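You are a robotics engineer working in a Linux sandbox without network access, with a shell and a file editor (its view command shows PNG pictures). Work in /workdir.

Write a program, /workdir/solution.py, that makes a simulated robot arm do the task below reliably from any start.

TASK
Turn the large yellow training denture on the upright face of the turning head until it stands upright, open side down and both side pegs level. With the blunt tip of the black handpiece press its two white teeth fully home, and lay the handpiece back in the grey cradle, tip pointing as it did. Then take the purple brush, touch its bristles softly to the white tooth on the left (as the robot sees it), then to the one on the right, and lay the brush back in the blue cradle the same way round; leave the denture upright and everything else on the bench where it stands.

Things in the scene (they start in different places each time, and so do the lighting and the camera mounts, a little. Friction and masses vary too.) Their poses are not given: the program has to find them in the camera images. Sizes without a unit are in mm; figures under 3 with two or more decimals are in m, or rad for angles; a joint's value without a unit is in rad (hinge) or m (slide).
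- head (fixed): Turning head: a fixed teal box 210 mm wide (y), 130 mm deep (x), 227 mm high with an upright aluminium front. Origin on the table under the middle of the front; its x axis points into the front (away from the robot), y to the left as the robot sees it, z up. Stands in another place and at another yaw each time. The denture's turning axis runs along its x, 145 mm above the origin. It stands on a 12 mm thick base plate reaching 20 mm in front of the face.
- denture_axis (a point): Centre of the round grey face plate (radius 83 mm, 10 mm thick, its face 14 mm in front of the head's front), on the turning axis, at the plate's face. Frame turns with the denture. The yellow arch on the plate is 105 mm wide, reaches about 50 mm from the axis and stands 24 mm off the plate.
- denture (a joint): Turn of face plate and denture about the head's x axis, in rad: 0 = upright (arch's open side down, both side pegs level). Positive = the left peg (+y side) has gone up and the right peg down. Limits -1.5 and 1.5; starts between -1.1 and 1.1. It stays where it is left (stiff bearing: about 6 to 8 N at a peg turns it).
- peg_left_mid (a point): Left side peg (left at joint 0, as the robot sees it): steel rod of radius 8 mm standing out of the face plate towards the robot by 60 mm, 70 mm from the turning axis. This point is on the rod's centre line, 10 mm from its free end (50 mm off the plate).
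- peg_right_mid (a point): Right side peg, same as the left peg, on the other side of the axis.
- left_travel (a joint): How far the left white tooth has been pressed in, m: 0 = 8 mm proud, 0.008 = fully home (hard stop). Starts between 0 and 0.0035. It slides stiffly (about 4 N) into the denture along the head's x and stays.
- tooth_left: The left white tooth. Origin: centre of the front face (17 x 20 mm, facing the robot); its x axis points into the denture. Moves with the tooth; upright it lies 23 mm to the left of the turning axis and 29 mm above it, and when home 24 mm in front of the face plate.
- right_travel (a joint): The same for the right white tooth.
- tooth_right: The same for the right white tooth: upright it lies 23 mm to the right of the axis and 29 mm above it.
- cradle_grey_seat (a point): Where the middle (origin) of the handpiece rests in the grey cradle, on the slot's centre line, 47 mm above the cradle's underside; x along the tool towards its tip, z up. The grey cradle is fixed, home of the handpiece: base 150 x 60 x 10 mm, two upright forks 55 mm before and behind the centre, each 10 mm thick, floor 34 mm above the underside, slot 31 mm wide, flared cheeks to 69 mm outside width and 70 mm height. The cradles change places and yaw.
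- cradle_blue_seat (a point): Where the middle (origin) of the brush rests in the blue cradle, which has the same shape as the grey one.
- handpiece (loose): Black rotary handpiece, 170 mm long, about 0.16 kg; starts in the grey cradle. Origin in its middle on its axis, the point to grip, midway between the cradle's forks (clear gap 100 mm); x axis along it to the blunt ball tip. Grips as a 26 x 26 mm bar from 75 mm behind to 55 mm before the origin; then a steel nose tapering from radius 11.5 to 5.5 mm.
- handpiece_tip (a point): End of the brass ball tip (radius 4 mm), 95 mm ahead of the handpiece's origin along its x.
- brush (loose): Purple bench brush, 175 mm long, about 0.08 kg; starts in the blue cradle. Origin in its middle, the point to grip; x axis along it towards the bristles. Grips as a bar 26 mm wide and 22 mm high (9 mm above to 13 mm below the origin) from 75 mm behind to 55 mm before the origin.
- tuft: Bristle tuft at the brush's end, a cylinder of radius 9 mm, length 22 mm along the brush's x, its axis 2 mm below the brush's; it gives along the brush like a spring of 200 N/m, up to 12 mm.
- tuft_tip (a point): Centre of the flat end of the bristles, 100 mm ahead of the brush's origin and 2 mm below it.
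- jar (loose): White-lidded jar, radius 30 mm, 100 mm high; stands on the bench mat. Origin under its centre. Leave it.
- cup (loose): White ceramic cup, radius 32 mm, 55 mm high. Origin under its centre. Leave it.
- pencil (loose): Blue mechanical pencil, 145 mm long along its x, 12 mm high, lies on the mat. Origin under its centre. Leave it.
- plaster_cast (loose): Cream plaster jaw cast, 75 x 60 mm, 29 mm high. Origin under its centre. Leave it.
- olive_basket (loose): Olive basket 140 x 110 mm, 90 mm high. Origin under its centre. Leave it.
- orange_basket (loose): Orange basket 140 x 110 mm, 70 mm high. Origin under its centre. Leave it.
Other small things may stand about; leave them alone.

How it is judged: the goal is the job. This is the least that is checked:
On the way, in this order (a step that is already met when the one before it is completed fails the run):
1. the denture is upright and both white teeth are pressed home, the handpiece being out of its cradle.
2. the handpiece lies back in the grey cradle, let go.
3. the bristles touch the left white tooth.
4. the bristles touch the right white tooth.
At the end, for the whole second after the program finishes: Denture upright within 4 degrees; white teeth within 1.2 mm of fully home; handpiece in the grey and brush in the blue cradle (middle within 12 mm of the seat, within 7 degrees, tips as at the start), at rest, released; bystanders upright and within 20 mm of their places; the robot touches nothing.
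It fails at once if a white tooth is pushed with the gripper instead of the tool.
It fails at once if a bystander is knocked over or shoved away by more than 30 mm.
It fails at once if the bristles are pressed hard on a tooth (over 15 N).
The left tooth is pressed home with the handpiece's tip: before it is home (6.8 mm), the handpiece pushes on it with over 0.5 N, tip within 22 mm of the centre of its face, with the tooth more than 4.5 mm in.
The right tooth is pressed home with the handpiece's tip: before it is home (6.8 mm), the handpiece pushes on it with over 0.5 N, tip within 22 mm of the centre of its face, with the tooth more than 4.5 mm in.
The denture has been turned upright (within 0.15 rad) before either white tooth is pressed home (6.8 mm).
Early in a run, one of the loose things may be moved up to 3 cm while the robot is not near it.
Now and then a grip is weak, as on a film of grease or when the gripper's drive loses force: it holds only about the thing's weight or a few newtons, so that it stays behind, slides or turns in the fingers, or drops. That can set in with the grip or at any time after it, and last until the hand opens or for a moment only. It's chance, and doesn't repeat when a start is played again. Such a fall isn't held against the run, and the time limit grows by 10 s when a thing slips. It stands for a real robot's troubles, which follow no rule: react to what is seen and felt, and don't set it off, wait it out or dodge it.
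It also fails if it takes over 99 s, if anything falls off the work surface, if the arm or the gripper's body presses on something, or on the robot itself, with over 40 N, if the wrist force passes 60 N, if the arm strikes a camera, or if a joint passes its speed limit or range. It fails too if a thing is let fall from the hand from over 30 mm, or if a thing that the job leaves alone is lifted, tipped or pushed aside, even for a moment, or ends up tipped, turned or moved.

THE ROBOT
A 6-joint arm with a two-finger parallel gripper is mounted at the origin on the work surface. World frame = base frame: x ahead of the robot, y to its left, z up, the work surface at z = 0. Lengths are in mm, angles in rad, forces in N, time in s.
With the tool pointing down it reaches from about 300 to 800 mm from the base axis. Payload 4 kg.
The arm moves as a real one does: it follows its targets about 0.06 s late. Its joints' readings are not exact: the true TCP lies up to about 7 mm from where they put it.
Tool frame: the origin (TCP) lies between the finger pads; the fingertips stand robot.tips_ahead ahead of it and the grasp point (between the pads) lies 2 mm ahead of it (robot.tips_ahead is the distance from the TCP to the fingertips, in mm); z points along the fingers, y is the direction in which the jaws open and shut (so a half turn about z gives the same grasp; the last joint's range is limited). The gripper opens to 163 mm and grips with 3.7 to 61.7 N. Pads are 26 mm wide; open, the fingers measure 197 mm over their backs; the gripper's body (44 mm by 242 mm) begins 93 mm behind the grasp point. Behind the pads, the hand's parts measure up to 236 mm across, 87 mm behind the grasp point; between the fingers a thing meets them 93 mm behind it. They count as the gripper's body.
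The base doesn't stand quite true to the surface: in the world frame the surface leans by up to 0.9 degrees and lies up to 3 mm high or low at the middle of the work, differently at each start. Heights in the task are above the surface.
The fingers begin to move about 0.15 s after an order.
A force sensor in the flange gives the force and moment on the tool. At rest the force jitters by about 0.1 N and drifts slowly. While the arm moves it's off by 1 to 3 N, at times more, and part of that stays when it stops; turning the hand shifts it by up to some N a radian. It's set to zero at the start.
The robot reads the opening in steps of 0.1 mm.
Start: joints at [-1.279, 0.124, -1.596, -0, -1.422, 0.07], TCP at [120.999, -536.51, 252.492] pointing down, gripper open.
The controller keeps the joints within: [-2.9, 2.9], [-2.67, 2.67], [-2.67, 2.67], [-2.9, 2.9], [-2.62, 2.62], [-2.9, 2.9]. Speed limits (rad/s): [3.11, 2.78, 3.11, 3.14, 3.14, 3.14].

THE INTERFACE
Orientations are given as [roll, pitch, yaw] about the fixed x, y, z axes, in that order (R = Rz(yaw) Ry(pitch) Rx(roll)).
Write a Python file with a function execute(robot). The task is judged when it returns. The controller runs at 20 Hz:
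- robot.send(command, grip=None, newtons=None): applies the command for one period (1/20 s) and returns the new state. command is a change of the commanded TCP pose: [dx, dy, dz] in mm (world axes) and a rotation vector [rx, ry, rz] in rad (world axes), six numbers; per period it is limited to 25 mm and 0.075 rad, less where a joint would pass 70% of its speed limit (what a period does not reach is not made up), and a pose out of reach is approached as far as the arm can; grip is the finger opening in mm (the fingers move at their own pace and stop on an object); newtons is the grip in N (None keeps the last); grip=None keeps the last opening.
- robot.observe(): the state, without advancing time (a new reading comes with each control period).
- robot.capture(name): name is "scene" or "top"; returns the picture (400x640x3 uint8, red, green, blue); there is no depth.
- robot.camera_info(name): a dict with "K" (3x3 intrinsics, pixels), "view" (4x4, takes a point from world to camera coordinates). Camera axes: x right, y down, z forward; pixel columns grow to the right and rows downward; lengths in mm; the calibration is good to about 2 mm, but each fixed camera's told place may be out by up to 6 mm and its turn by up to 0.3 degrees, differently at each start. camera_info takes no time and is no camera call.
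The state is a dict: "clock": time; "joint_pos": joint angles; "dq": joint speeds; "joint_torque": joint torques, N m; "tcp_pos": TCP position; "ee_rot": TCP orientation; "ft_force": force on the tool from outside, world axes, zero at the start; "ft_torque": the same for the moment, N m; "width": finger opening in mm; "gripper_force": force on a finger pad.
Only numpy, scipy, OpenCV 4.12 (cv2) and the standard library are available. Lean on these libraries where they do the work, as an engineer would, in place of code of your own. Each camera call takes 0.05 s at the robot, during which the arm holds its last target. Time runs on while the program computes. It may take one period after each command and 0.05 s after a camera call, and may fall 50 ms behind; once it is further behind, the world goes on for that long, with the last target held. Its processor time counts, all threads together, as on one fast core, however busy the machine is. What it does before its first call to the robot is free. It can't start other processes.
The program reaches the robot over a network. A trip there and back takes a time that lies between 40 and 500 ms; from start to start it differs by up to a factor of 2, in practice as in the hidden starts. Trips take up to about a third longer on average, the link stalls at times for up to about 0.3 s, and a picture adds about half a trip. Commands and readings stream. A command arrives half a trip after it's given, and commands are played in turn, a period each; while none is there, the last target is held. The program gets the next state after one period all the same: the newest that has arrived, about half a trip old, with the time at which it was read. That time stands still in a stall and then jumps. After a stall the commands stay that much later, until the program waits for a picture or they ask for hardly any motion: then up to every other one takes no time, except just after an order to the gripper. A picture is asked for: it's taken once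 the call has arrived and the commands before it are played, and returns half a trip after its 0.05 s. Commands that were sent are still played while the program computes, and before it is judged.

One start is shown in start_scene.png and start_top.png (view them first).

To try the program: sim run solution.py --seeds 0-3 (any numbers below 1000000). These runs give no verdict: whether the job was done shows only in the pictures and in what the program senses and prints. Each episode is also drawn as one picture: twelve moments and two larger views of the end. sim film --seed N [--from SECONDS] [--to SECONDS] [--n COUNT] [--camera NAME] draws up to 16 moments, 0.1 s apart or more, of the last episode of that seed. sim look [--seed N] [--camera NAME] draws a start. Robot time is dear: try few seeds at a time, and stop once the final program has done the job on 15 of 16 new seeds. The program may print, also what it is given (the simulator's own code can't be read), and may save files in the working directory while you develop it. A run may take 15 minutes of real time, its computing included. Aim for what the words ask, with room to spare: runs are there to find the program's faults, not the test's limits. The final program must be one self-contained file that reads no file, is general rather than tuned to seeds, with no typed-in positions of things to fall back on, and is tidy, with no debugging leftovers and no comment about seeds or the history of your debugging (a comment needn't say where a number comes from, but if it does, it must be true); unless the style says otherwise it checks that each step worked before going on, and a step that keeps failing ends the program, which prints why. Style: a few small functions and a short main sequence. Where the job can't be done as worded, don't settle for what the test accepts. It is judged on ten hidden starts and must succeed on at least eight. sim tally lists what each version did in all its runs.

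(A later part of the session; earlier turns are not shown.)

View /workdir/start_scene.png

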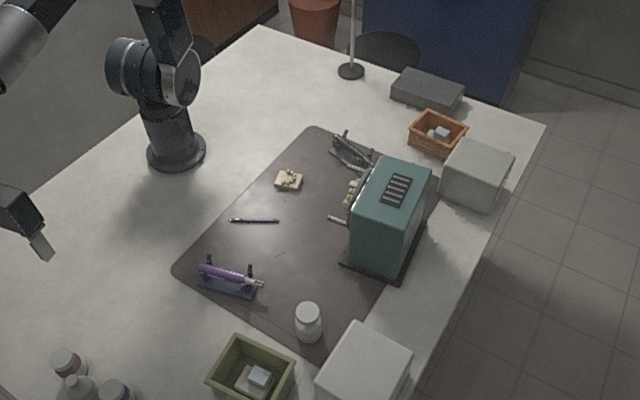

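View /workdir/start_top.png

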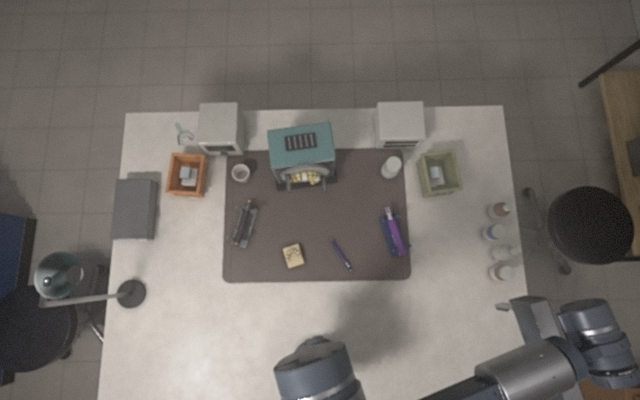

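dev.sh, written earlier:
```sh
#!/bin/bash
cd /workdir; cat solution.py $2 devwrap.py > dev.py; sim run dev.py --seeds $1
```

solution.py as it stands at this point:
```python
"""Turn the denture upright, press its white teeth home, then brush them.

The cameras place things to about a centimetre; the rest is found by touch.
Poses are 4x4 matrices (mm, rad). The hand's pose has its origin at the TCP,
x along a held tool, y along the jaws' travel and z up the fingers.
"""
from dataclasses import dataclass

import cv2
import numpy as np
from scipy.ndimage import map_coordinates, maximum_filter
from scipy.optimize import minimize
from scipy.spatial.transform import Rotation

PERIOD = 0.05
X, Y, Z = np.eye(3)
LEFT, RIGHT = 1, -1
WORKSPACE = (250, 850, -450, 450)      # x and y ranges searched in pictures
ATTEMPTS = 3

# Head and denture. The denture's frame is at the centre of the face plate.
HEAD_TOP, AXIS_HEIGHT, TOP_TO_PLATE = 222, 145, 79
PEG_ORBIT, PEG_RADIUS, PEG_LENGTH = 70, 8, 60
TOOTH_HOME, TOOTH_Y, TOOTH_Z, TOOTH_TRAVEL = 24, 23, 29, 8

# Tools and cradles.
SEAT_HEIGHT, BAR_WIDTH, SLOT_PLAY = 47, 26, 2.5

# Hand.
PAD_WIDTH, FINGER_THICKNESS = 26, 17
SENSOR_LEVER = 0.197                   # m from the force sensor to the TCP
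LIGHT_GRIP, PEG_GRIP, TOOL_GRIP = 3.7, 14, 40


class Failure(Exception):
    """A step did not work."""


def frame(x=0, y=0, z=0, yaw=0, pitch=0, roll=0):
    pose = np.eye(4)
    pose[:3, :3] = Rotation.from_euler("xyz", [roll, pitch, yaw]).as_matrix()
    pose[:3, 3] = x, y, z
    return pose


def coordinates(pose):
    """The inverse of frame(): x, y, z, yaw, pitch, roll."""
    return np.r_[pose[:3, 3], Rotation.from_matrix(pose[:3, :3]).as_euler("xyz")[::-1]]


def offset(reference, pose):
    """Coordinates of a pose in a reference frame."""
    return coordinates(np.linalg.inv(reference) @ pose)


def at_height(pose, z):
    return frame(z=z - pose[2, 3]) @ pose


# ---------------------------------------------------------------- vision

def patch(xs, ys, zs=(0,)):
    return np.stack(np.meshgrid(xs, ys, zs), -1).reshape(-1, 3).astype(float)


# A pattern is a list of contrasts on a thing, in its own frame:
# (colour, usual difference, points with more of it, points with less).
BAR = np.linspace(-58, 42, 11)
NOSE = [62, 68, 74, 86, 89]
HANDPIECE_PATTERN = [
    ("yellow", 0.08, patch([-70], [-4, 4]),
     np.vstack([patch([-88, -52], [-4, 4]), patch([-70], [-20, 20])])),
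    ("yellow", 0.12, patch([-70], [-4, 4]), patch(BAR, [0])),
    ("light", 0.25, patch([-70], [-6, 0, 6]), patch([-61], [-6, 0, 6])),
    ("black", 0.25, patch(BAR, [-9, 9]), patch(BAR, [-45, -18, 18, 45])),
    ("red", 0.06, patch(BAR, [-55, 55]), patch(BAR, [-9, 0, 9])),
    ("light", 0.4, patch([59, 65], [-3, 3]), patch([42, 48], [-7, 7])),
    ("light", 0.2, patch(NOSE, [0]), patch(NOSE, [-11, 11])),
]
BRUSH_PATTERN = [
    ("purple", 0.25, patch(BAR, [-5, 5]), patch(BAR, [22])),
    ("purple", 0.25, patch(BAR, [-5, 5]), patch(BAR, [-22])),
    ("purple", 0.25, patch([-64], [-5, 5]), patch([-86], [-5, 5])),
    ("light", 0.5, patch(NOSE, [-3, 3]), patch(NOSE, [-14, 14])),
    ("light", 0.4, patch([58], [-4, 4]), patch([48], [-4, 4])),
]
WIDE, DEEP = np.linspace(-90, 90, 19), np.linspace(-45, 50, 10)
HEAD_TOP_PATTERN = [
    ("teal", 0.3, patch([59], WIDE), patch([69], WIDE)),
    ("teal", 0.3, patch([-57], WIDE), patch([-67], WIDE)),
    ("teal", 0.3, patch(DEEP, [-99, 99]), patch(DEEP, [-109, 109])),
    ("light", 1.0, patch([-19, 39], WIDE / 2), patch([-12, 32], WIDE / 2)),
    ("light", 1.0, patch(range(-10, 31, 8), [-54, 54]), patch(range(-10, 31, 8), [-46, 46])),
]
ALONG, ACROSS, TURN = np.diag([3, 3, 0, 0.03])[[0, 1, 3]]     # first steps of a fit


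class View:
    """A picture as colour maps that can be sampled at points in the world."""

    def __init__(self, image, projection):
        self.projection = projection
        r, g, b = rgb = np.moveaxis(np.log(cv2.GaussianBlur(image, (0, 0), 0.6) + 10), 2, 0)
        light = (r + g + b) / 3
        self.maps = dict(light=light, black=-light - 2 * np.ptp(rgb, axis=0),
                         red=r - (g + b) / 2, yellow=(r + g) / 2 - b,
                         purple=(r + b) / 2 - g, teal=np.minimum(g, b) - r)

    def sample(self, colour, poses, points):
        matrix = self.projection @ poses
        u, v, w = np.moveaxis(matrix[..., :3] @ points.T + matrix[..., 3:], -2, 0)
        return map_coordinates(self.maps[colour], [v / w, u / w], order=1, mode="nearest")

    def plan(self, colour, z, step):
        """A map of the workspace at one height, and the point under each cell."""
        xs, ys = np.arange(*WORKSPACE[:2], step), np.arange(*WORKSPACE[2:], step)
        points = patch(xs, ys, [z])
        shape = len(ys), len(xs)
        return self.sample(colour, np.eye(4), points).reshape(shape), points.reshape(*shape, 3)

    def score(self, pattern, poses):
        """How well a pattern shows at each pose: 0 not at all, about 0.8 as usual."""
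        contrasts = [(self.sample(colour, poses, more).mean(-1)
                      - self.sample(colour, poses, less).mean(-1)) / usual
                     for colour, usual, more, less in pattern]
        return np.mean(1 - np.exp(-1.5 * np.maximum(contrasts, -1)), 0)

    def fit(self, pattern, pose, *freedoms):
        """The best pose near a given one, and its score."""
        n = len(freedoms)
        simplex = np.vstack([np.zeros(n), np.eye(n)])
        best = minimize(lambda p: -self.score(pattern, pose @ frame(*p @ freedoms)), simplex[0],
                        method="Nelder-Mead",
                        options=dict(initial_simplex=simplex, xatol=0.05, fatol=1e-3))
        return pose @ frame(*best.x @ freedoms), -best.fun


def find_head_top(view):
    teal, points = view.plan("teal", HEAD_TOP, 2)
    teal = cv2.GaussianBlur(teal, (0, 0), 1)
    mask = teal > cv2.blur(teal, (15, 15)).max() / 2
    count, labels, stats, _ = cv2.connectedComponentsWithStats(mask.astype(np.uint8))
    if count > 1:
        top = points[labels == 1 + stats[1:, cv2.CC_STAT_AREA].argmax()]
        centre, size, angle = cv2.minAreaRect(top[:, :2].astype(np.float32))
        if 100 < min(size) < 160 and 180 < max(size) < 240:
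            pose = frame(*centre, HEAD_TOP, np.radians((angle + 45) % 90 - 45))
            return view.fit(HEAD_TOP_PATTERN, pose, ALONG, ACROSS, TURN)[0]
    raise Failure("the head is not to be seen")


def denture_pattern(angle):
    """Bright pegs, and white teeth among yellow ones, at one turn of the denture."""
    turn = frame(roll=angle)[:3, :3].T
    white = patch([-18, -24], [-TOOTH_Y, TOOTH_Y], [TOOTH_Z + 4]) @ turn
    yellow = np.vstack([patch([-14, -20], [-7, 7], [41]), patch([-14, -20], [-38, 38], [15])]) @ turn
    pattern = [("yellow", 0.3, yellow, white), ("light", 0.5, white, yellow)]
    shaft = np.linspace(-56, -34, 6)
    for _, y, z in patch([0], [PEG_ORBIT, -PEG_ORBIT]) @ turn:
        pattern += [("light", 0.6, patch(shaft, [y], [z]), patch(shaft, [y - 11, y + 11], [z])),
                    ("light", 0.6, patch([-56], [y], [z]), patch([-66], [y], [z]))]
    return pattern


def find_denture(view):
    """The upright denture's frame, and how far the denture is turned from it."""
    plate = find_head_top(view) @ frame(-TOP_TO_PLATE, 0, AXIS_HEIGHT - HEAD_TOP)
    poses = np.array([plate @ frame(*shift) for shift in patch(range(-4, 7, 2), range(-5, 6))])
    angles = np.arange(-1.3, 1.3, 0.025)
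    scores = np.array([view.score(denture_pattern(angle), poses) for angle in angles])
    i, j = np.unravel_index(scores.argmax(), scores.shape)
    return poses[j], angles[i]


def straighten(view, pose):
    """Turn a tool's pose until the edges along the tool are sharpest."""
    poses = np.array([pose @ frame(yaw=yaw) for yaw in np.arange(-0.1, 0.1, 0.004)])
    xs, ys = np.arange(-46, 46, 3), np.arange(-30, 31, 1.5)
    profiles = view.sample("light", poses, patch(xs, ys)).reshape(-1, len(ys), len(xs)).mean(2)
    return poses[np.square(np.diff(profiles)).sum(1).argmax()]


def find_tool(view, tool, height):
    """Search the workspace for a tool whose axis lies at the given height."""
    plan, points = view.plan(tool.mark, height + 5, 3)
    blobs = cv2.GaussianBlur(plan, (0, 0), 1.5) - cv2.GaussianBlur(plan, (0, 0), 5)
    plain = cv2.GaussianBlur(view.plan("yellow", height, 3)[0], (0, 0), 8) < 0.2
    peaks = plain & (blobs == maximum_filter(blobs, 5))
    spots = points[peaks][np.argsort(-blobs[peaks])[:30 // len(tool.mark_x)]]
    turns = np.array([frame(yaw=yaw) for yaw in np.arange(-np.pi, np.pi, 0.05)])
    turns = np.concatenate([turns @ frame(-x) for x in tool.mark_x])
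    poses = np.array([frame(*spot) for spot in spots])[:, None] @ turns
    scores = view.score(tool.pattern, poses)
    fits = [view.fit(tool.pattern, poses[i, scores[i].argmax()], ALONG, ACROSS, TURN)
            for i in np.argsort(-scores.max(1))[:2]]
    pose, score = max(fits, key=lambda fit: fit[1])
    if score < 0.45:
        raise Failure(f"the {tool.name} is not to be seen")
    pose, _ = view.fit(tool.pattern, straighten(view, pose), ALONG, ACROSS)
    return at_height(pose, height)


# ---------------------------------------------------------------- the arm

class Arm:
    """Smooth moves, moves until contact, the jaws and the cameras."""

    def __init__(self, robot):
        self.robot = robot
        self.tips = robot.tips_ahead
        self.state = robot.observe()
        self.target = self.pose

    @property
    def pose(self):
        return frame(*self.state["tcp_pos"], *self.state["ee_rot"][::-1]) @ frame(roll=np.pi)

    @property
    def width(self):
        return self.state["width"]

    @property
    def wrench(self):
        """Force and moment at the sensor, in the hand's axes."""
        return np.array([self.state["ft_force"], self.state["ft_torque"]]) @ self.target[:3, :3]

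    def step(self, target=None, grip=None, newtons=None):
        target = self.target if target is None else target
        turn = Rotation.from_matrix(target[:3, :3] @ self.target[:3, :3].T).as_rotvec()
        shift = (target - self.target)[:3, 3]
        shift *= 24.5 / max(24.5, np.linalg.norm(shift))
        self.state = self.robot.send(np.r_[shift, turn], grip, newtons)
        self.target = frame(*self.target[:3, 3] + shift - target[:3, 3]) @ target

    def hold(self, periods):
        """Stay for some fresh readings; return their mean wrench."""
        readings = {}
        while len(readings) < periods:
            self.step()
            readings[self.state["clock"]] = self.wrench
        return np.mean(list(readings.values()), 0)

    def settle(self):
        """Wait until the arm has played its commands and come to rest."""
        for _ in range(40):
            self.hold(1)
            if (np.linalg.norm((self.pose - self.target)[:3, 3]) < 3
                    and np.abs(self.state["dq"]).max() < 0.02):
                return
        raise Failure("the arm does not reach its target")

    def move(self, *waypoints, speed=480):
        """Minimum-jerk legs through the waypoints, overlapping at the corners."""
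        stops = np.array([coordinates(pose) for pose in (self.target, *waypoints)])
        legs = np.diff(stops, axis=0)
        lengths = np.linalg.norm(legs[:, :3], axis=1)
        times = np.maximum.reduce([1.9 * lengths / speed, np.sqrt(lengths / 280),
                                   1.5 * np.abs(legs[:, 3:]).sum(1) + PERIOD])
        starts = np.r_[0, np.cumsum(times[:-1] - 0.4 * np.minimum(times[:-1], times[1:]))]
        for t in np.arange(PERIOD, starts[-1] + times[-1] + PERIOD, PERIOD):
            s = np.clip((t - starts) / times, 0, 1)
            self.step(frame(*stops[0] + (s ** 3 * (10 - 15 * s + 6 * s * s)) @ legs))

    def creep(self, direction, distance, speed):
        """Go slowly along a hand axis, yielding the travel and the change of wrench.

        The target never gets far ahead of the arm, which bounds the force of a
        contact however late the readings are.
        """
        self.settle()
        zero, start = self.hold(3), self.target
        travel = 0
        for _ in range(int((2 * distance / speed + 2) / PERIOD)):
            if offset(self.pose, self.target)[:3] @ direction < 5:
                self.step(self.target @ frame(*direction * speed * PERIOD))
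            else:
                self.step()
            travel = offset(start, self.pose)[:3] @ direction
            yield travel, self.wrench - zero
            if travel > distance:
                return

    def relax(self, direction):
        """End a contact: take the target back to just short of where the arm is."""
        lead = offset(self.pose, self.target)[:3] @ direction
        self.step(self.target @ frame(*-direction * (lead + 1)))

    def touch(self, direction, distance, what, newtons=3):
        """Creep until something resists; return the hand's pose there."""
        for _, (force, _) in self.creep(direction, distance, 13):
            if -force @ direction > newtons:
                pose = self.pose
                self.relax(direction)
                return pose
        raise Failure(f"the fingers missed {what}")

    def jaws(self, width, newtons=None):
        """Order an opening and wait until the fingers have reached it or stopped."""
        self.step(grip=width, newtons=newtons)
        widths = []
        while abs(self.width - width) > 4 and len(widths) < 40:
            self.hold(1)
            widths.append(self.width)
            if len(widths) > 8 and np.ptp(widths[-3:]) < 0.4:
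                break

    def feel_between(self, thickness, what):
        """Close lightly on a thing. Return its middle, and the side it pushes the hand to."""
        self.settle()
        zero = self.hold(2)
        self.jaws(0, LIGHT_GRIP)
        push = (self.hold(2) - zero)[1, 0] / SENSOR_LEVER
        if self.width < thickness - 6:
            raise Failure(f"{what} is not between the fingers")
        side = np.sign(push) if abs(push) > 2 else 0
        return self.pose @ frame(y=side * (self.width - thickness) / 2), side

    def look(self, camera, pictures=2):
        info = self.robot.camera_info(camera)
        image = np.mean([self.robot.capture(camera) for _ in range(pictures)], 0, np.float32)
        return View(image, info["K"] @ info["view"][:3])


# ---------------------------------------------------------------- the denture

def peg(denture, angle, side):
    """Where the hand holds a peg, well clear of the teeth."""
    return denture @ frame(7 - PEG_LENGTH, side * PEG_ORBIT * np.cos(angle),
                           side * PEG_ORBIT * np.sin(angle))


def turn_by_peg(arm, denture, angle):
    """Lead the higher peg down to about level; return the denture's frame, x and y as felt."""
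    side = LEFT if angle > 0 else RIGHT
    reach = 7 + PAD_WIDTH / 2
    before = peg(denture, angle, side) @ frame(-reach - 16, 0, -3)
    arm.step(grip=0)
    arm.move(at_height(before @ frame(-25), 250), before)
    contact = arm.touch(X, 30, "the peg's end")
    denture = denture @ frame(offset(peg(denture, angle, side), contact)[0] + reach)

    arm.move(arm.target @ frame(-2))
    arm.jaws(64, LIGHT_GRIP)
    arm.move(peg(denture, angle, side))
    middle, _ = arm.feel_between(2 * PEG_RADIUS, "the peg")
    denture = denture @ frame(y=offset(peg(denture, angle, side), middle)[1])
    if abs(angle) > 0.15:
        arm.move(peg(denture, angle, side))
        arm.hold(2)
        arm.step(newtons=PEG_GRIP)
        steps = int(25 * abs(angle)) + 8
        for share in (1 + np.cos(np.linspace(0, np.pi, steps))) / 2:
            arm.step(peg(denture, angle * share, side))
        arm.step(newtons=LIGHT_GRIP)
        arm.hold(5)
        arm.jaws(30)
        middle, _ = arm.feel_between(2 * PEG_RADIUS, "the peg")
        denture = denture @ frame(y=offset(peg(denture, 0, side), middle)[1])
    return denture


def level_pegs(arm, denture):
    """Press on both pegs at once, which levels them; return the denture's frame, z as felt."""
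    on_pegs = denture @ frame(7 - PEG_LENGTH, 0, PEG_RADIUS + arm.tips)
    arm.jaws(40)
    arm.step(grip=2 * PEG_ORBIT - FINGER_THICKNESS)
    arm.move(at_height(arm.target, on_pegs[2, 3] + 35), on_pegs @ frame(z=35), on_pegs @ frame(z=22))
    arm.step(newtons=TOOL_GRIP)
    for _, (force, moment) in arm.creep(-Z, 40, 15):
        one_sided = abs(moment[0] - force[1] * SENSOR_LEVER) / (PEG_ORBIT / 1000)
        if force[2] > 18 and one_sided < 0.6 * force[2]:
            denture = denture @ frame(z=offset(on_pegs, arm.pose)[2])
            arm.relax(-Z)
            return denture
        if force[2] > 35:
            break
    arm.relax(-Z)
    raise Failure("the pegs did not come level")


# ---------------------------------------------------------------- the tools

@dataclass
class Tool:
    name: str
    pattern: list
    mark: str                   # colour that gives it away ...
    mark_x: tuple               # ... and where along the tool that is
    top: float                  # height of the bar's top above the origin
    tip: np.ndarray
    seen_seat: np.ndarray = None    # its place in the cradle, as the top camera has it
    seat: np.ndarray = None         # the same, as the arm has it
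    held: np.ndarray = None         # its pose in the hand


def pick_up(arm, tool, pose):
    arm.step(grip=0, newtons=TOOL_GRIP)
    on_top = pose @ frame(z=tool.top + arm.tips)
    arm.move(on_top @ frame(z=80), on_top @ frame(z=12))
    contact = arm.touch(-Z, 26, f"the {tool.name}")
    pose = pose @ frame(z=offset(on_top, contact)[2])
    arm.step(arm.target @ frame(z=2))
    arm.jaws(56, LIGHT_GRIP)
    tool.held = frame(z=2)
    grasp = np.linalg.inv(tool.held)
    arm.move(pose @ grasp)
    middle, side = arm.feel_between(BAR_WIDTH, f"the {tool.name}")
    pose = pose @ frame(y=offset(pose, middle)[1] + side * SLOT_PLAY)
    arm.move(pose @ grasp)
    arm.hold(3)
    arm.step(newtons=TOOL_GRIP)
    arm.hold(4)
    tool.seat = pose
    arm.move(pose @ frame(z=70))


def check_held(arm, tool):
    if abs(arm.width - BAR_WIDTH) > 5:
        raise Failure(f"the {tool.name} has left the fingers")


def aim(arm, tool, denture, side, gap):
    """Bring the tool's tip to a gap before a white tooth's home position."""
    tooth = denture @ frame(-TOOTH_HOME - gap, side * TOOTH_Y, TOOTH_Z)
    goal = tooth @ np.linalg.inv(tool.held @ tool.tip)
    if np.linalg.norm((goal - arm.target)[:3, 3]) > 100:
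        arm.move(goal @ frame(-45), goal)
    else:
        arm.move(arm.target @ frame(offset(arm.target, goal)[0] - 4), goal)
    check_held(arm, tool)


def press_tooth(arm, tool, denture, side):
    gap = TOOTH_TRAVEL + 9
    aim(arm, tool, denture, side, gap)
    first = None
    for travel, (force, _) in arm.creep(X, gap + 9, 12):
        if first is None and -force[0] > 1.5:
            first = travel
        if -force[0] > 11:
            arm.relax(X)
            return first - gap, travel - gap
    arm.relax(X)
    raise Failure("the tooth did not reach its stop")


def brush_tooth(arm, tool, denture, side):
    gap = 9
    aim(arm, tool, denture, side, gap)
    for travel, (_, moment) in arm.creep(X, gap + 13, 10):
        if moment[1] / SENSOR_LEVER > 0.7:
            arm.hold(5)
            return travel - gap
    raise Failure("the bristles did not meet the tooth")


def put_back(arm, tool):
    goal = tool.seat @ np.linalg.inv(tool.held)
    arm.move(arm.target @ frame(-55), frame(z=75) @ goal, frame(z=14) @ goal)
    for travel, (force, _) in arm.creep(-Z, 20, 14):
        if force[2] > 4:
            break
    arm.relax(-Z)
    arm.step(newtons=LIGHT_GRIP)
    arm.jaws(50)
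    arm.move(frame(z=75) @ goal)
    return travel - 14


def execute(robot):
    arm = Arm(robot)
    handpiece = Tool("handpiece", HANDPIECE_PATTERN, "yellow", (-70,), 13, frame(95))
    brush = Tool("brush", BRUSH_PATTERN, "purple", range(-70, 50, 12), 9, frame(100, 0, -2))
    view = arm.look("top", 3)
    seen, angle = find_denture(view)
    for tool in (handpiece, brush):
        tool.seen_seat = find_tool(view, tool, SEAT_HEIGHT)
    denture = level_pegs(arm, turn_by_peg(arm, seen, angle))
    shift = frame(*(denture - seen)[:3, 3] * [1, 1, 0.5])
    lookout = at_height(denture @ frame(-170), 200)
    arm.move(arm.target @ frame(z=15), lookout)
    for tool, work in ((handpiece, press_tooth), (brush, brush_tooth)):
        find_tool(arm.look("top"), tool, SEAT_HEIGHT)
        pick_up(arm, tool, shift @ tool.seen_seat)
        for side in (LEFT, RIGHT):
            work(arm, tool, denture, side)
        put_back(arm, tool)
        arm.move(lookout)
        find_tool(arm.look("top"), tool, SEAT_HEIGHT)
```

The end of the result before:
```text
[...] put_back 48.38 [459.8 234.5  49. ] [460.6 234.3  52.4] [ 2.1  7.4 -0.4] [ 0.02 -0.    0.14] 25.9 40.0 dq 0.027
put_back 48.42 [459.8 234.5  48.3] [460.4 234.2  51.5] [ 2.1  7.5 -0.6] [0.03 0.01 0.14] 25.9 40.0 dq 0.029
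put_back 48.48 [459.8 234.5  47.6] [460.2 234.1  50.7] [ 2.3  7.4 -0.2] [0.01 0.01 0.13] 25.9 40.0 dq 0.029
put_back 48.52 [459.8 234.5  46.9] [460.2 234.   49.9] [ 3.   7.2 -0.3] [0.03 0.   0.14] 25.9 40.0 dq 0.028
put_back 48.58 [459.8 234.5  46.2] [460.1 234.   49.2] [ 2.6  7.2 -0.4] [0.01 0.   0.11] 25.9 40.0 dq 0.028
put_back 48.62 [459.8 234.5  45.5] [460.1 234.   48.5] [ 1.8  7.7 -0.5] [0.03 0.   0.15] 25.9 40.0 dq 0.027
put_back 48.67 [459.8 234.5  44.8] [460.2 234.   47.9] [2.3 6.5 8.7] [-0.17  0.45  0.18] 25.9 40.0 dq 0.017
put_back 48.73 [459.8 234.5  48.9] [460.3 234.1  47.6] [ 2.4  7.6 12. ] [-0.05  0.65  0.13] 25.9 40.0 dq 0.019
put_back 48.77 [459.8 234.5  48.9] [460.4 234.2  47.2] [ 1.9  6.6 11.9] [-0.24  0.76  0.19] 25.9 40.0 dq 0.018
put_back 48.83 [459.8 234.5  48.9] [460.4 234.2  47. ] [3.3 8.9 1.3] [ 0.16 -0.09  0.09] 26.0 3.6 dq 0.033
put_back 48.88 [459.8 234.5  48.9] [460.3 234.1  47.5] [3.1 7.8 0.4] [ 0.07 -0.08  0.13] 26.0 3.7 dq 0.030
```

```bash
cd /workdir; python3 - <<'E'
s=open('solution.py').read()
a=s.index('def find_tool');b=s.index('# ---------------------------------------------------------------- the arm')
s=s[:a]+'''def best_tool_pose(view, tool, poses):
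    """Refine the best of some groups of trial poses. Return the pose and its score."""
    scores = view.score(tool.pattern, poses)
    fits = [view.fit(tool.pattern, poses[i, scores[i].argmax()], ALONG, ACROSS, TURN)
            for i in np.argsort(-scores.max(1))[:3]]
    pose, score = max(fits, key=lambda fit: fit[1])
    pose, _ = view.fit(tool.pattern, straighten(view, pose), ALONG, ACROSS)
    return pose @ frame(z=-SKIN), score


def find_tool(view, tool, height):
    """Search the workspace for a tool whose axis lies at the given height."""
    plan, points = view.plan(tool.mark, height + SKIN, 3)
    blobs = cv2.GaussianBlur(plan, (0, 0), 1.5) - cv2.GaussianBlur(plan, (0, 0), 5)
    plain = cv2.GaussianBlur(view.plan("yellow", height, 3)[0], (0, 0), 8) < 0.2
    peaks = plain & (blobs == maximum_filter(blobs, 5))
    spots = points[peaks][np.argsort(-blobs[peaks])[:30 // len(tool.mark_x)]]
    turns = np.array([frame(yaw=yaw) for yaw in np.arange(-np.pi, np.pi, 0.05)])
    turns = np.concatenate([turns @ frame(-x) for x in tool.mark_x])
    pose, score = best_tool_pose(view, tool, np.array([frame(*p) for p in spots])[:, None] @ turns)
    if score < 0.45:
        raise Failure(f"the {tool.name} is not to be seen")
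    return pose


def find_in_cradle(view, tool):
    """The tool's pose if it lies along its cradle, otherwise None."""
    trials = [tool.seen_seat @ frame(*shift) for shift in patch(range(-39, 40, 3), [-3, 0, 3], [SKIN])]
    pose, score = best_tool_pose(view, tool, np.array([trials]))
    _, y, _, yaw, _, _ = offset(tool.seen_seat, pose)
    return pose if score > 0.5 and abs(y) < 7 and abs(yaw) < 0.085 else None


'''+s[b:]
s=s.replace("ALONG, ACROSS, TURN = ","SKIN = 5                               # what is seen of a tool lies this far above its axis\nALONG, ACROSS, TURN = ")
a=s.index('    def move(self');b=s.index('    def creep')
s=s[:a]+'''    def move(self, *waypoints):
        """Minimum-jerk legs through the waypoints, overlapping at the corners."""
        stops = np.array([coordinates(pose) for pose in (self.target, *waypoints)])
        legs = np.diff(stops, axis=0)
        lengths = np.linalg.norm(legs[:, :3], axis=1)
        times = np.maximum.reduce([lengths / 250, np.sqrt(lengths / 140),
                                   1.4 * np.abs(legs[:, 3:]).sum(1) + PERIOD])
        starts = np.r_[0, np.cumsum(times[:-1] - 0.4 * np.minimum(times[:-1], times[1:]))]
        zero = self.state["ft_force"]
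        for t in np.arange(PERIOD, starts[-1] + times[-1] + PERIOD, PERIOD):
            s = np.clip((t - starts) / times, 0, 1)
            self.step(frame(*stops[0] + (s ** 3 * (10 - 15 * s + 6 * s * s)) @ legs))
            if np.linalg.norm(self.state["ft_force"] - zero) > 22:
                self.step(frame(*(self.pose - self.target)[:3, 3]) @ self.target)
                self.hold(8)
                raise Failure("the hand ran into something")

'''+s[b:]
s=s.replace("""(lead + 1)))
""","""(lead + 1.5)))
        self.hold(6)
""")
s=s.replace("""    def feel_between(self, thickness, what):
        \"\"\"Close lightly on a thing. Return its middle, and the side it pushes the hand to.\"\"\"""","""    def feel_between(self, thickness, what):
        \"\"\"Close lightly on a thing. Return its middle, and the side it pushes the hand to.\"\"\"""")
a=s.index('def turn_by_peg')
s=s[:a]+'''def turn_by_peg(arm, denture, angle):
    """Lead the higher peg down to about level; return the denture's frame, x and y as felt."""
    side = LEFT if angle > 0 else RIGHT
    reach = PEG_OVERLAP + PAD_WIDTH / 2
    before = peg(denture, angle, side) @ frame(-reach - 18, 0, -3)
    arm.step(grip=0)
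    arm.move(at_height(before @ frame(-25), CRUISE_HEIGHT + 30), before)
    contact = arm.touch(X, 34, "the peg's end")
    denture = denture @ frame(offset(peg(denture, angle, side), contact)[0] + reach)

    arm.jaws(64, LIGHT_GRIP)
    arm.move(peg(denture, angle, side) @ frame(z=-2))
    middle, _ = arm.feel_between(2 * PEG_RADIUS, "the peg")
    denture = denture @ frame(y=offset(peg(denture, angle, side), middle)[1])
    if abs(angle) > 0.15:
        arm.move(peg(denture, angle, side) @ frame(z=-2))
        arm.hold(4)
        arm.step(newtons=PEG_GRIP)
        for share in (1 + np.cos(np.linspace(0, np.pi, int(30 * abs(angle)) + 10))) / 2:
            arm.step(peg(denture, angle * share, side) @ frame(z=-2))
        arm.hold(4)
        arm.jaws(36, LIGHT_GRIP)
        middle, _ = arm.feel_between(2 * PEG_RADIUS, "the peg")
        denture = denture @ frame(y=offset(peg(denture, 0, side), middle)[1])
    arm.jaws(44)
    return denture


def level_pegs(arm, denture):
    """Press on both pegs at once, which levels them; return the denture's frame, z as felt."""
    on_pegs = denture @ frame(PEG_OVERLAP - PEG_LENGTH, 0, PEG_RADIUS + arm.tips)
    arm.step(grip=2 * PEG_ORBIT - FINGER_THICKNESS)
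    arm.move(at_height(arm.target, on_pegs[2, 3] + 40), on_pegs @ frame(z=40), on_pegs @ frame(z=24))
    arm.step(newtons=FIRM_GRIP)
    level = False
    for _, (force, moment) in arm.creep(-Z, 42, 14):
        one_sided = abs(moment[0] - force[1] * SENSOR_LEVER) / (PEG_ORBIT / 1000)
        level = force[2] > 18 and one_sided < 0.6 * force[2]
        if level or force[2] > 35:
            break
    denture = denture @ frame(z=offset(on_pegs, arm.pose)[2])
    arm.relax(-Z)
    if not level:
        raise Failure("the pegs did not come level")
    return denture


def set_upright(arm, view):
    """Turn the denture upright. Return its frame as felt, and the camera's error there."""
    for attempt in attempts("turning the denture"):
        with attempt:
            seen, angle = find_denture(view or arm.look_from(arm.park))
            felt = level_pegs(arm, turn_by_peg(arm, seen, angle))
            return felt, frame(*(felt - seen)[:3, 3] * [1, 1, 0.5])
        view = None


# ---------------------------------------------------------------- the tools

@dataclass
class Tool:
    name: str
    pattern: list
    mark: str                       # the colour that gives it away ...
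    mark_x: tuple                   # ... and where along the tool that is
    top: float                      # height of the bar's top above the origin
    tip: np.ndarray
    seen_seat: np.ndarray = None    # its place in the cradle, as the top camera has it
    seat: np.ndarray = None         # the same, as the arm has it
    held: np.ndarray = None         # its pose in the hand
    teeth_left: tuple = (LEFT, RIGHT)
    teeth_moved: tuple = ()


def locate(arm, tool):
    """Look for a tool in its cradle, then elsewhere. Return its pose and if it is in the cradle."""
    aside = frame(380, -45 - 60 * np.sign(tool.seen_seat[1, 3]), CRUISE_HEIGHT)
    pose = find_in_cradle(arm.look_from(aside), tool)
    if pose is not None:
        return pose, True
    view = arm.look_from(arm.park)
    pose = find_in_cradle(view, tool)
    if pose is not None:
        return pose, True
    pose = find_tool(view, tool, BAR_WIDTH / 2)
    if np.all(np.abs(offset(tool.seen_seat, pose)[:2]) < (100, 40)):
        pose = find_tool(view, tool, SEAT_HEIGHT)
    return pose, False


def pick_up(arm, tool, pose, in_cradle):
    """Feel for the tool's top and sides, grip it in the middle and lift it."""
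    doubt = 14 if in_cradle else 36
    on_top = pose @ frame(z=tool.top + arm.tips)
    arm.step(grip=0, newtons=FIRM_GRIP)
    arm.move(at_height(on_top, CRUISE_HEIGHT - 40), on_top @ frame(z=doubt))
    contact = arm.touch(-Z, 2 * doubt, f"the {tool.name}")
    pose = pose @ frame(z=offset(on_top, contact)[2])

    grasp = frame(z=-2 if in_cradle else 3)     # on the bench the fingertips must stay clear of it
    arm.move(arm.target @ frame(z=2))
    arm.jaws(52, LIGHT_GRIP)
    arm.move(pose @ grasp)
    middle, side = arm.feel_between(BAR_WIDTH, f"the {tool.name}")
    pose = pose @ frame(y=offset(pose, middle)[1] + in_cradle * side * SLOT_PLAY)
    arm.jaws(38)
    arm.move(pose @ grasp)
    arm.settle()
    arm.jaws(0)
    arm.step(newtons=FIRM_GRIP)
    arm.hold(5)

    tool.held = frame(z=-offset(pose, arm.pose)[2])
    if in_cradle:
        tool.seat = pose @ frame(offset(pose, tool.seat)[0])
    arm.move(arm.target @ frame(z=35), at_height(arm.target, CARRY_HEIGHT))


def holds(arm):
    return BAR_WIDTH - 7 < arm.width < BAR_WIDTH + 9


def aim(arm, tool, denture, side, gap):
    """Bring the tool's tip to a gap before a white tooth's home position."""
    tooth = denture @ frame(-TOOTH_HOME - gap, side * TOOTH_Y, TOOTH_Z)
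    goal = tooth @ np.linalg.inv(tool.held @ tool.tip)
    if not holds(arm):
        raise Failure(f"the {tool.name} has left the fingers")
    if np.linalg.norm((goal - arm.target)[:3, 3]) > 100:
        arm.move(goal @ frame(-50), goal)
    else:
        arm.move(arm.target @ frame(offset(arm.target, goal)[0] - 4), goal)
    if not holds(arm):
        raise Failure(f"the {tool.name} has left the fingers")


def press_tooth(arm, tool, denture, side):
    """A white tooth gives way under a few newtons, then meets its hard stop."""
    gap = TOOTH_TRAVEL + 11
    aim(arm, tool, denture, side, gap)
    first, stopped = np.inf, False
    for travel, (_, moment) in arm.creep(X, gap + 12, 11):
        push = moment[1] / SENSOR_LEVER
        first = min(first, travel) if push > 1 else first
        stopped = push > 11
        if stopped or travel - first > TOOTH_TRAVEL + 3:
            break
    arm.relax(X)
    if travel - first > 3:
        tool.teeth_moved += (side,)
    if not stopped:
        raise Failure("no hard stop was felt; the handpiece has slipped")
    if side not in tool.teeth_moved:
        raise Failure("the handpiece's tip met something other than the white tooth")
    return first - gap, travel - gap


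def brush_tooth(arm, tool, denture, side):
    """Advance until the bristles are pressed in by a few millimetres."""
    gap = 12
    aim(arm, tool, denture, side, gap)
    for travel, (_, moment) in arm.creep(X, gap + 15, 10):
        if moment[1] / SENSOR_LEVER > 0.7:
            arm.hold(8)
            return travel - gap
    raise Failure("the bristles did not meet the tooth")


def put_back(arm, tool, doubt):
    """Lower the tool into its cradle and let go. Return whether it was still held as gripped."""
    goal = tool.seat @ np.linalg.inv(tool.held)
    arm.move(at_height(arm.target @ frame(-55), CARRY_HEIGHT), at_height(goal, CARRY_HEIGHT),
             goal @ frame(z=doubt))
    if not holds(arm):
        raise Failure(f"the {tool.name} has left the fingers")
    early = None
    for travel, (force, _) in arm.creep(-Z, doubt + 6, 15):
        if early is None and force[2] > 2.5:
            early = doubt - travel
            arm.step(newtons=LIGHT_GRIP)        # lets a tilted tool swing level
        if early is not None and (travel > doubt - 2 or force[2] > 20):
            break
    arm.relax(-Z)
    arm.jaws(46, LIGHT_GRIP)
    arm.move(arm.target @ frame(z=45))
    return early


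def use(arm, tool, work, denture, correction):
    """Work on both teeth with a tool and lay it back, taking it up again as often as needed."""
    tool.seat = correction @ tool.seen_seat
    for attempt in attempts(f"the work with the {tool.name}", extra=1):
        with attempt:
            pose, in_cradle = locate(arm, tool)
            if not tool.teeth_left and in_cradle and abs(offset(tool.seen_seat, pose)[0]) < 7:
                return
            pick_up(arm, tool, correction @ pose, in_cradle)
            try:
                while tool.teeth_left:
                    work(arm, tool, denture, tool.teeth_left[0])
                    tool.teeth_left = tool.teeth_left[1:]
            finally:
                if holds(arm):
                    put_back(arm, tool, 65 if tool.teeth_left else 26)


def execute(robot):
    arm = Arm(robot)
    handpiece = Tool("handpiece", HANDPIECE_PATTERN, "yellow", (-70,), 13, frame(95))
    brush = Tool("brush", BRUSH_PATTERN, "purple", range(-70, 50, 12), 9, frame(100, 0, -2))
    try:
        view = arm.look()
        for tool in (handpiece, brush):
            tool.seen_seat = find_tool(view, tool, SEAT_HEIGHT)
        denture, correction = set_upright(arm, view)
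        use(arm, handpiece, press_tooth, denture, correction)
        use(arm, brush, brush_tooth, denture, correction)
    except Failure as why:
        print(f"Stopped: {why}.")
'''
a=s.index('    def look(self');b=s.index('# ---------------------------------------------------------------- the denture')
s=s[:a]+'''    def look(self):
        info = self.robot.camera_info("top")
        image = np.mean([self.robot.capture("top") for _ in range(3)], 0, np.float32)
        return View(image, info["K"] @ info["view"][:3])

    def look_from(self, pose):
        """Rise, take the hand to a pose out of the camera's way, and look."""
        self.move(at_height(self.target, CRUISE_HEIGHT), pose)
        return self.look()


'''+s[b:]
s=s.replace("self.target = self.pose\n","self.target = self.park = self.pose\n")
s=s.replace("LIGHT_GRIP, PEG_GRIP, TOOL_GRIP = 3.7, 14, 40","LIGHT_GRIP, PEG_GRIP, FIRM_GRIP = 3.7, 14, 35\nPEG_OVERLAP = 7                        # from a peg's free end to the TCP\nCARRY_HEIGHT, CRUISE_HEIGHT = 165, 220")
s=s.replace("frame(7 - PEG_LENGTH, side","frame(PEG_OVERLAP - PEG_LENGTH, side")
s=s.replace('''    """A step did not work."""
''','''    """A step did not work."""


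@contextmanager
def reporting(step):
    try:
        yield
    except Failure as why:
        print(f"Trouble in {step}: {why}.")


def attempts(step, extra=0):
    """Contexts for repeated tries at a step, each of which survives a Failure."""
    for _ in range(ATTEMPTS + extra):
        yield reporting(step)
    raise Failure(f"{step} keeps failing")
''').replace("from dataclasses","from contextlib import contextmanager\nfrom dataclasses")
open('solution.py','w').write(s)
E
cat > scan.py <<'E'
_pt=press_tooth
def _light(arm,d,dist,ax=1,sg=1):
    for tr,(f,m) in arm.creep(d,dist,6):
        if np.linalg.norm(m[:2])>0.12:
            p=arm.pose; arm.relax(d); return p
def press_tooth(arm,tool,denture,side):
    if side==LEFT: return _pt(arm,tool,denture,side)
    aim(arm,tool,denture,side,20)
    T=denture@frame(-24,side*23,29); inv=np.linalg.inv(tool.held@tool.tip)
    rep=lambda n,p: print(n,None if p is None else offset(T,p@tool.held@tool.tip)[:3].round(2))
    r=_pt(arm,tool,denture,side) if 0 else None
    p=_light(arm,X,25); rep('face',p); x0=offset(T,p@tool.held@tool.tip)[0]
    for d in (Z,-Z,Y,-Y):
        arm.move(T@frame(x0-4)@inv); arm.move(T@frame(x0-4)@frame(*d*19)@inv); arm.move(T@frame(x0+3.6)@frame(*d*19)@inv)
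        rep('edge %s'%d,_light(arm,-d,16)); arm.move(arm.target@frame(-8))
    r=_pt(arm,tool,denture,side); print(r)
    for y,z in [(0,0),(-9,0),(-14,0),(9,0),(14,0),(0,11),(0,15),(0,-11),(0,-15),(-11,-11),(11,11)]:
        arm.move(T@frame(r[1]-4,y,z)@inv); rep('depth',_light(arm,X,10)); arm.move(arm.target@frame(-3))
    raise SystemExit
E
./dev.sh 2 scan.py; ./dev.sh 4-7
```

```text
seed 2: stopped at 81.90 s: the program stopped with an error, or used up its computing time (81.9 s, 0.33 s of it while the program computed)
  peaks (forces smoothed over 0.04 s; joint_speed as a share of its limit): {'wrist_N': 31.54, 'joint_speed': 0.38}
  printed:
    log 1799227808763_11937
      0.0-  0.0 find_tool [464.4 -252.8 47.0 | -15.7 0.0]
      0.0-  0.0 find_tool [474.3 271.2 47.0 | -11.9 0.0]
      0.0-  0.0 find_denture ([618.7 -19.1 145.0 | -11.8 0.0], 0.07)
      4.3-  5.7   touch [552.6 65.6 148.0 | -11.8 -0.0]
      6.8-  7.8   feel ([571.6 56.5 149.3 | -11.8 -0.1], -1.00)
      0.0-  8.2 turn_by_peg [608.8 -22.5 145.0 | -11.8 0.0]
      8.2- 12.8 level_pegs [608.8 -22.5 139.0 | -11.8 0.0]
     12.8- 14.3 locate ([464.4 -252.6 47.0 | -15.9 0.0], True)
     16.8- 18.9   touch [454.6 -256.6 69.0 | -15.9 -0.1]
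     20.2- 21.4   feel ([454.5 -254.5 40.4 | -15.9 -0.0], 1.00)
     14.3- 24.1 pick_up None
     24.1- 29.2 press_tooth (-0.49, 7.08)
    face [-0.95 -0.53  0.94]
    edge [0. 0. 1.] [ 3.06 -0.39 16.22]
    edge [-0. -0. -1.] [  1.53  -0.71 -15.02]
    edge [0. 1. 0.] [ 2.88 13.4   1.01]
    edge [-0. -1. -0.] [  2.69 -14.7    1.36]
    (np.float64(0.9057508337320996), np.float64(7.162423546702655))
    depth [6.72 0.29 0.79]
    depth [ 6.83 -9.24  0.79]
    depth [  8.86 -14.53   0.94]
    depth [6.77 8.54 0.96]
    depth [ 9.79 13.95  1.02]
    depth [ 6.8   0.04 11.9 ]
    depth [ 8.99  0.67 15.95]
    depth [  6.67   0.51 -10.02]
    depth [  7.69  -0.34 -14.2 ]
    depth None
    depth None
     73.3- 81.9 put_back 0.28
seed 2 drawn, picture: /workdir/pics/film_23_2.png
1 run
seed 4: ran (69.99 s, 0.39 s of it while the program computed)
  peaks (forces smoothed over 0.04 s; joint_speed as a share of its limit): {'wrist_N': 31.48, 'joint_speed': 0.36}
  printed:
    log 1799227927965_12714
      0.0-  0.0 find_tool [479.7 -257.9 47.0 | -11.8 0.0]
      0.0-  0.0 find_tool [468.3 253.2 47.0 | -1.7 0.0]
      0.0-  0.0 find_denture ([640.2 3.7 145.0 | -11.2 0.0], -0.60)
      3.9-  6.1   touch [554.8 -38.8 182.3 | -11.2 -0.0]
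      7.1-  8.4   feel ([575.3 -39.9 183.6 | -11.2 -0.1], 1.00)
     10.8- 11.5   feel ([572.6 -52.1 143.7 | -11.2 -0.1], 1.00)
      0.0- 12.0 turn_by_peg [638.1 6.2 145.0 | -11.2 0.0]
     12.0- 16.3 level_pegs [638.1 6.2 142.0 | -11.2 0.0]
     16.3- 17.9 locate ([479.7 -257.9 47.0 | -11.8 0.0], True)
     20.5- 22.1   touch [477.8 -256.0 76.4 | -11.8 -0.1]
     23.3- 24.4   feel ([477.3 -255.6 47.9 | -11.8 -0.0], 0)
     17.9- 26.7 pick_up None
     26.7- 31.1 press_tooth (-5.61, -0.60)
     31.1- 34.5 press_tooth (-6.55, -1.26)
     34.5- 40.7 put_back -0.04
     40.7- 42.7 locate ([480.1 -258.4 47.0 | -12.3 0.0], True)
     42.7- 44.3 locate ([467.9 252.0 47.0 | -0.0 0.0], True)
     47.0- 48.7   touch [465.9 254.2 71.3 | -0.0 -0.1]
     49.9- 51.0   feel ([465.5 253.7 46.6 | -0.0 -0.0], 0)
     44.3- 53.4 pick_up None
     53.4- 57.1 brush_tooth 2.26
     57.1- 60.1 brush_tooth 1.49
     60.1- 65.9 put_back -0.07
     65.9- 68.1 locate ([468.0 251.5 47.0 | 1.8 0.0], True)
seed 5: ran (66.41 s, 0.37 s of it while the program computed)
  peaks (forces smoothed over 0.04 s; joint_speed as a share of its limit): {'wrist_N': 31.31, 'joint_speed': 0.39}
  printed:
    log 1799227927989_12713
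      0.0-  0.0 find_tool [448.9 251.2 47.0 | -15.5 0.0]
      0.0-  0.0 find_tool [439.3 -233.3 47.0 | -8.7 0.0]
      0.0-  0.0 find_denture ([635.5 38.1 145.0 | -6.5 0.0], -0.03)
      4.0-  6.0   touch [551.2 -22.8 143.9 | -6.5 0.1]
      7.0-  8.1   feel ([571.0 -26.7 145.3 | -6.5 -0.0], -1.00)
      0.0-  8.5 turn_by_peg [631.4 36.9 145.0 | -6.5 0.0]
      8.5- 12.9 level_pegs [631.4 36.9 139.2 | -6.5 0.0]
     12.9- 14.7 locate ([448.8 251.0 47.0 | -15.3 0.0], True)
     17.4- 19.1   touch [444.8 250.1 74.8 | -15.3 -0.0]
     20.3- 21.4   feel ([444.4 249.4 45.7 | -15.3 -0.0], 0)
     14.7- 23.8 pick_up None
     23.8- 28.2 press_tooth (-5.18, 2.36)
     28.2- 31.9 press_tooth (-5.78, 2.60)
     31.9- 37.6 put_back -0.04
     37.6- 39.8 locate ([447.4 251.0 47.0 | -15.5 0.0], True)
     39.8- 41.4 locate ([439.2 -232.1 47.0 | -10.6 0.0], True)
     43.9- 45.9   touch [435.2 -233.3 64.8 | -10.6 -0.0]
     47.1- 48.1   feel ([434.8 -233.0 39.8 | -10.6 0.0], 0)
     41.4- 50.5 pick_up None
     50.5- 54.1 brush_tooth -2.06
     54.1- 56.8 brush_tooth -0.66
     56.8- 62.6 put_back 4.43
     62.6- 64.5 locate ([437.0 -233.3 47.0 | -10.8 0.0], True)
seed 6: ran (74.38 s, 0.34 s of it while the program computed)
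  peaks (forces smoothed over 0.04 s; joint_speed as a share of its limit): {'wrist_N': 43.68, 'joint_speed': 0.36}
  printed:
    log 1799227927979_12719
      0.0-  0.0 find_tool [489.6 263.7 47.0 | -5.4 0.0]
      0.0-  0.0 find_tool [468.5 -281.6 47.0 | 13.0 0.0]
      0.0-  0.0 find_denture ([623.8 -19.9 145.0 | -3.0 0.0], -0.98)
      3.8-  6.3   touch [547.5 -55.2 200.2 | -3.0 0.0]
      7.4-  8.5   feel ([567.7 -54.3 201.5 | -3.0 -0.1], 1.00)
     11.5- 12.4   feel ([565.9 -84.2 143.3 | -3.1 -0.0], 1.00)
      0.0- 12.9 turn_by_peg [622.7 -17.1 145.0 | -3.0 0.0]
     12.9- 17.4 level_pegs [622.7 -17.1 141.6 | -3.0 0.0]
     17.4- 19.0 locate ([489.8 263.9 47.0 | -5.4 0.0], True)
     21.9- 23.7   touch [488.7 266.7 75.9 | -5.4 -0.0]
     25.0- 26.1   feel ([488.3 266.4 46.8 | -5.4 -0.0], 0)
     19.0- 28.5 pick_up None
     28.5- 33.3 press_tooth (-3.88, 3.71)
     33.3- 37.2 press_tooth (-2.33, 3.29)
     37.2- 43.4 put_back -0.02
     43.4- 45.7 locate ([488.3 265.2 47.0 | -5.4 0.0], True)
     45.7- 47.4 locate ([468.4 -281.3 47.0 | 12.5 0.0], True)
     50.1- 51.8   touch [467.3 -278.6 70.7 | 12.5 -0.0]
     53.1- 54.0   feel ([466.8 -278.3 45.6 | 12.5 0.0], 0)
     47.4- 56.4 pick_up None
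     56.4- 60.7 brush_tooth 4.44
     60.7- 64.0 brush_tooth 3.91
     64.0- 70.1 put_back -0.12
     70.1- 72.2 locate ([466.7 -283.1 47.0 | 12.2 0.0], True)
seed 7: ran (69.32 s, 0.47 s of it while the program computed)
  peaks (forces smoothed over 0.04 s; joint_speed as a share of its limit): {'wrist_N': 35.3, 'joint_speed': 0.4}
  printed:
    log 1799227928043_12717
      0.0-  0.0 find_tool [478.6 -262.8 47.0 | 11.7 0.0]
      0.0-  0.0 find_tool [451.4 275.4 47.0 | -6.2 0.0]
      0.0-  0.0 find_denture ([628.7 47.7 145.0 | -7.5 0.0], -0.88)
      4.0-  5.6   touch [544.6 13.5 196.0 | -7.5 -0.0]
      6.6-  7.6   feel ([564.6 11.4 197.3 | -7.5 -0.1], 1.00)
     10.4- 11.1   feel ([561.1 -13.7 143.3 | -7.5 -0.0], 0)
      0.0- 11.6 turn_by_peg [622.8 48.8 145.0 | -7.5 0.0]
     11.6- 16.2 level_pegs [622.8 48.8 141.9 | -7.5 0.0]
     16.2- 17.8 locate ([478.2 -262.8 47.0 | 11.9 0.0], True)
     20.3- 22.3   touch [472.4 -261.7 70.2 | 11.9 -0.0]
     23.5- 24.6   feel ([471.9 -261.4 41.0 | 11.9 0.0], 0)
     17.8- 27.0 pick_up None
     27.0- 31.6 press_tooth (-5.33, 1.05)
     31.6- 35.1 press_tooth (-5.93, 0.70)
     35.1- 41.1 put_back -0.10
     41.1- 43.1 locate ([477.7 -264.0 47.0 | 13.0 0.0], True)
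     43.1- 44.8 locate ([451.6 275.0 47.0 | -5.8 0.0], True)
     47.5- 49.0   touch [445.8 276.4 72.5 | -5.7 -0.1]
     50.2- 51.2   feel ([445.4 275.7 47.4 | -5.8 -0.0], 0)
     44.8- 53.6 pick_up None
     53.6- 56.9 brush_tooth -2.66
     56.9- 59.4 brush_tooth -2.87
     59.4- 65.2 put_back -0.12
     65.2- 67.5 locate ([449.8 273.9 47.0 | -5.1 0.0], True)
seed 4 drawn, picture: /workdir/pics/film_27_4.png
seed 5 drawn, picture: /workdir/pics/film_27_5.png
seed 6 drawn, picture: /workdir/pics/film_27_6.png
seed 7 drawn, picture: /workdir/pics/film_27_7.png
4 run
```

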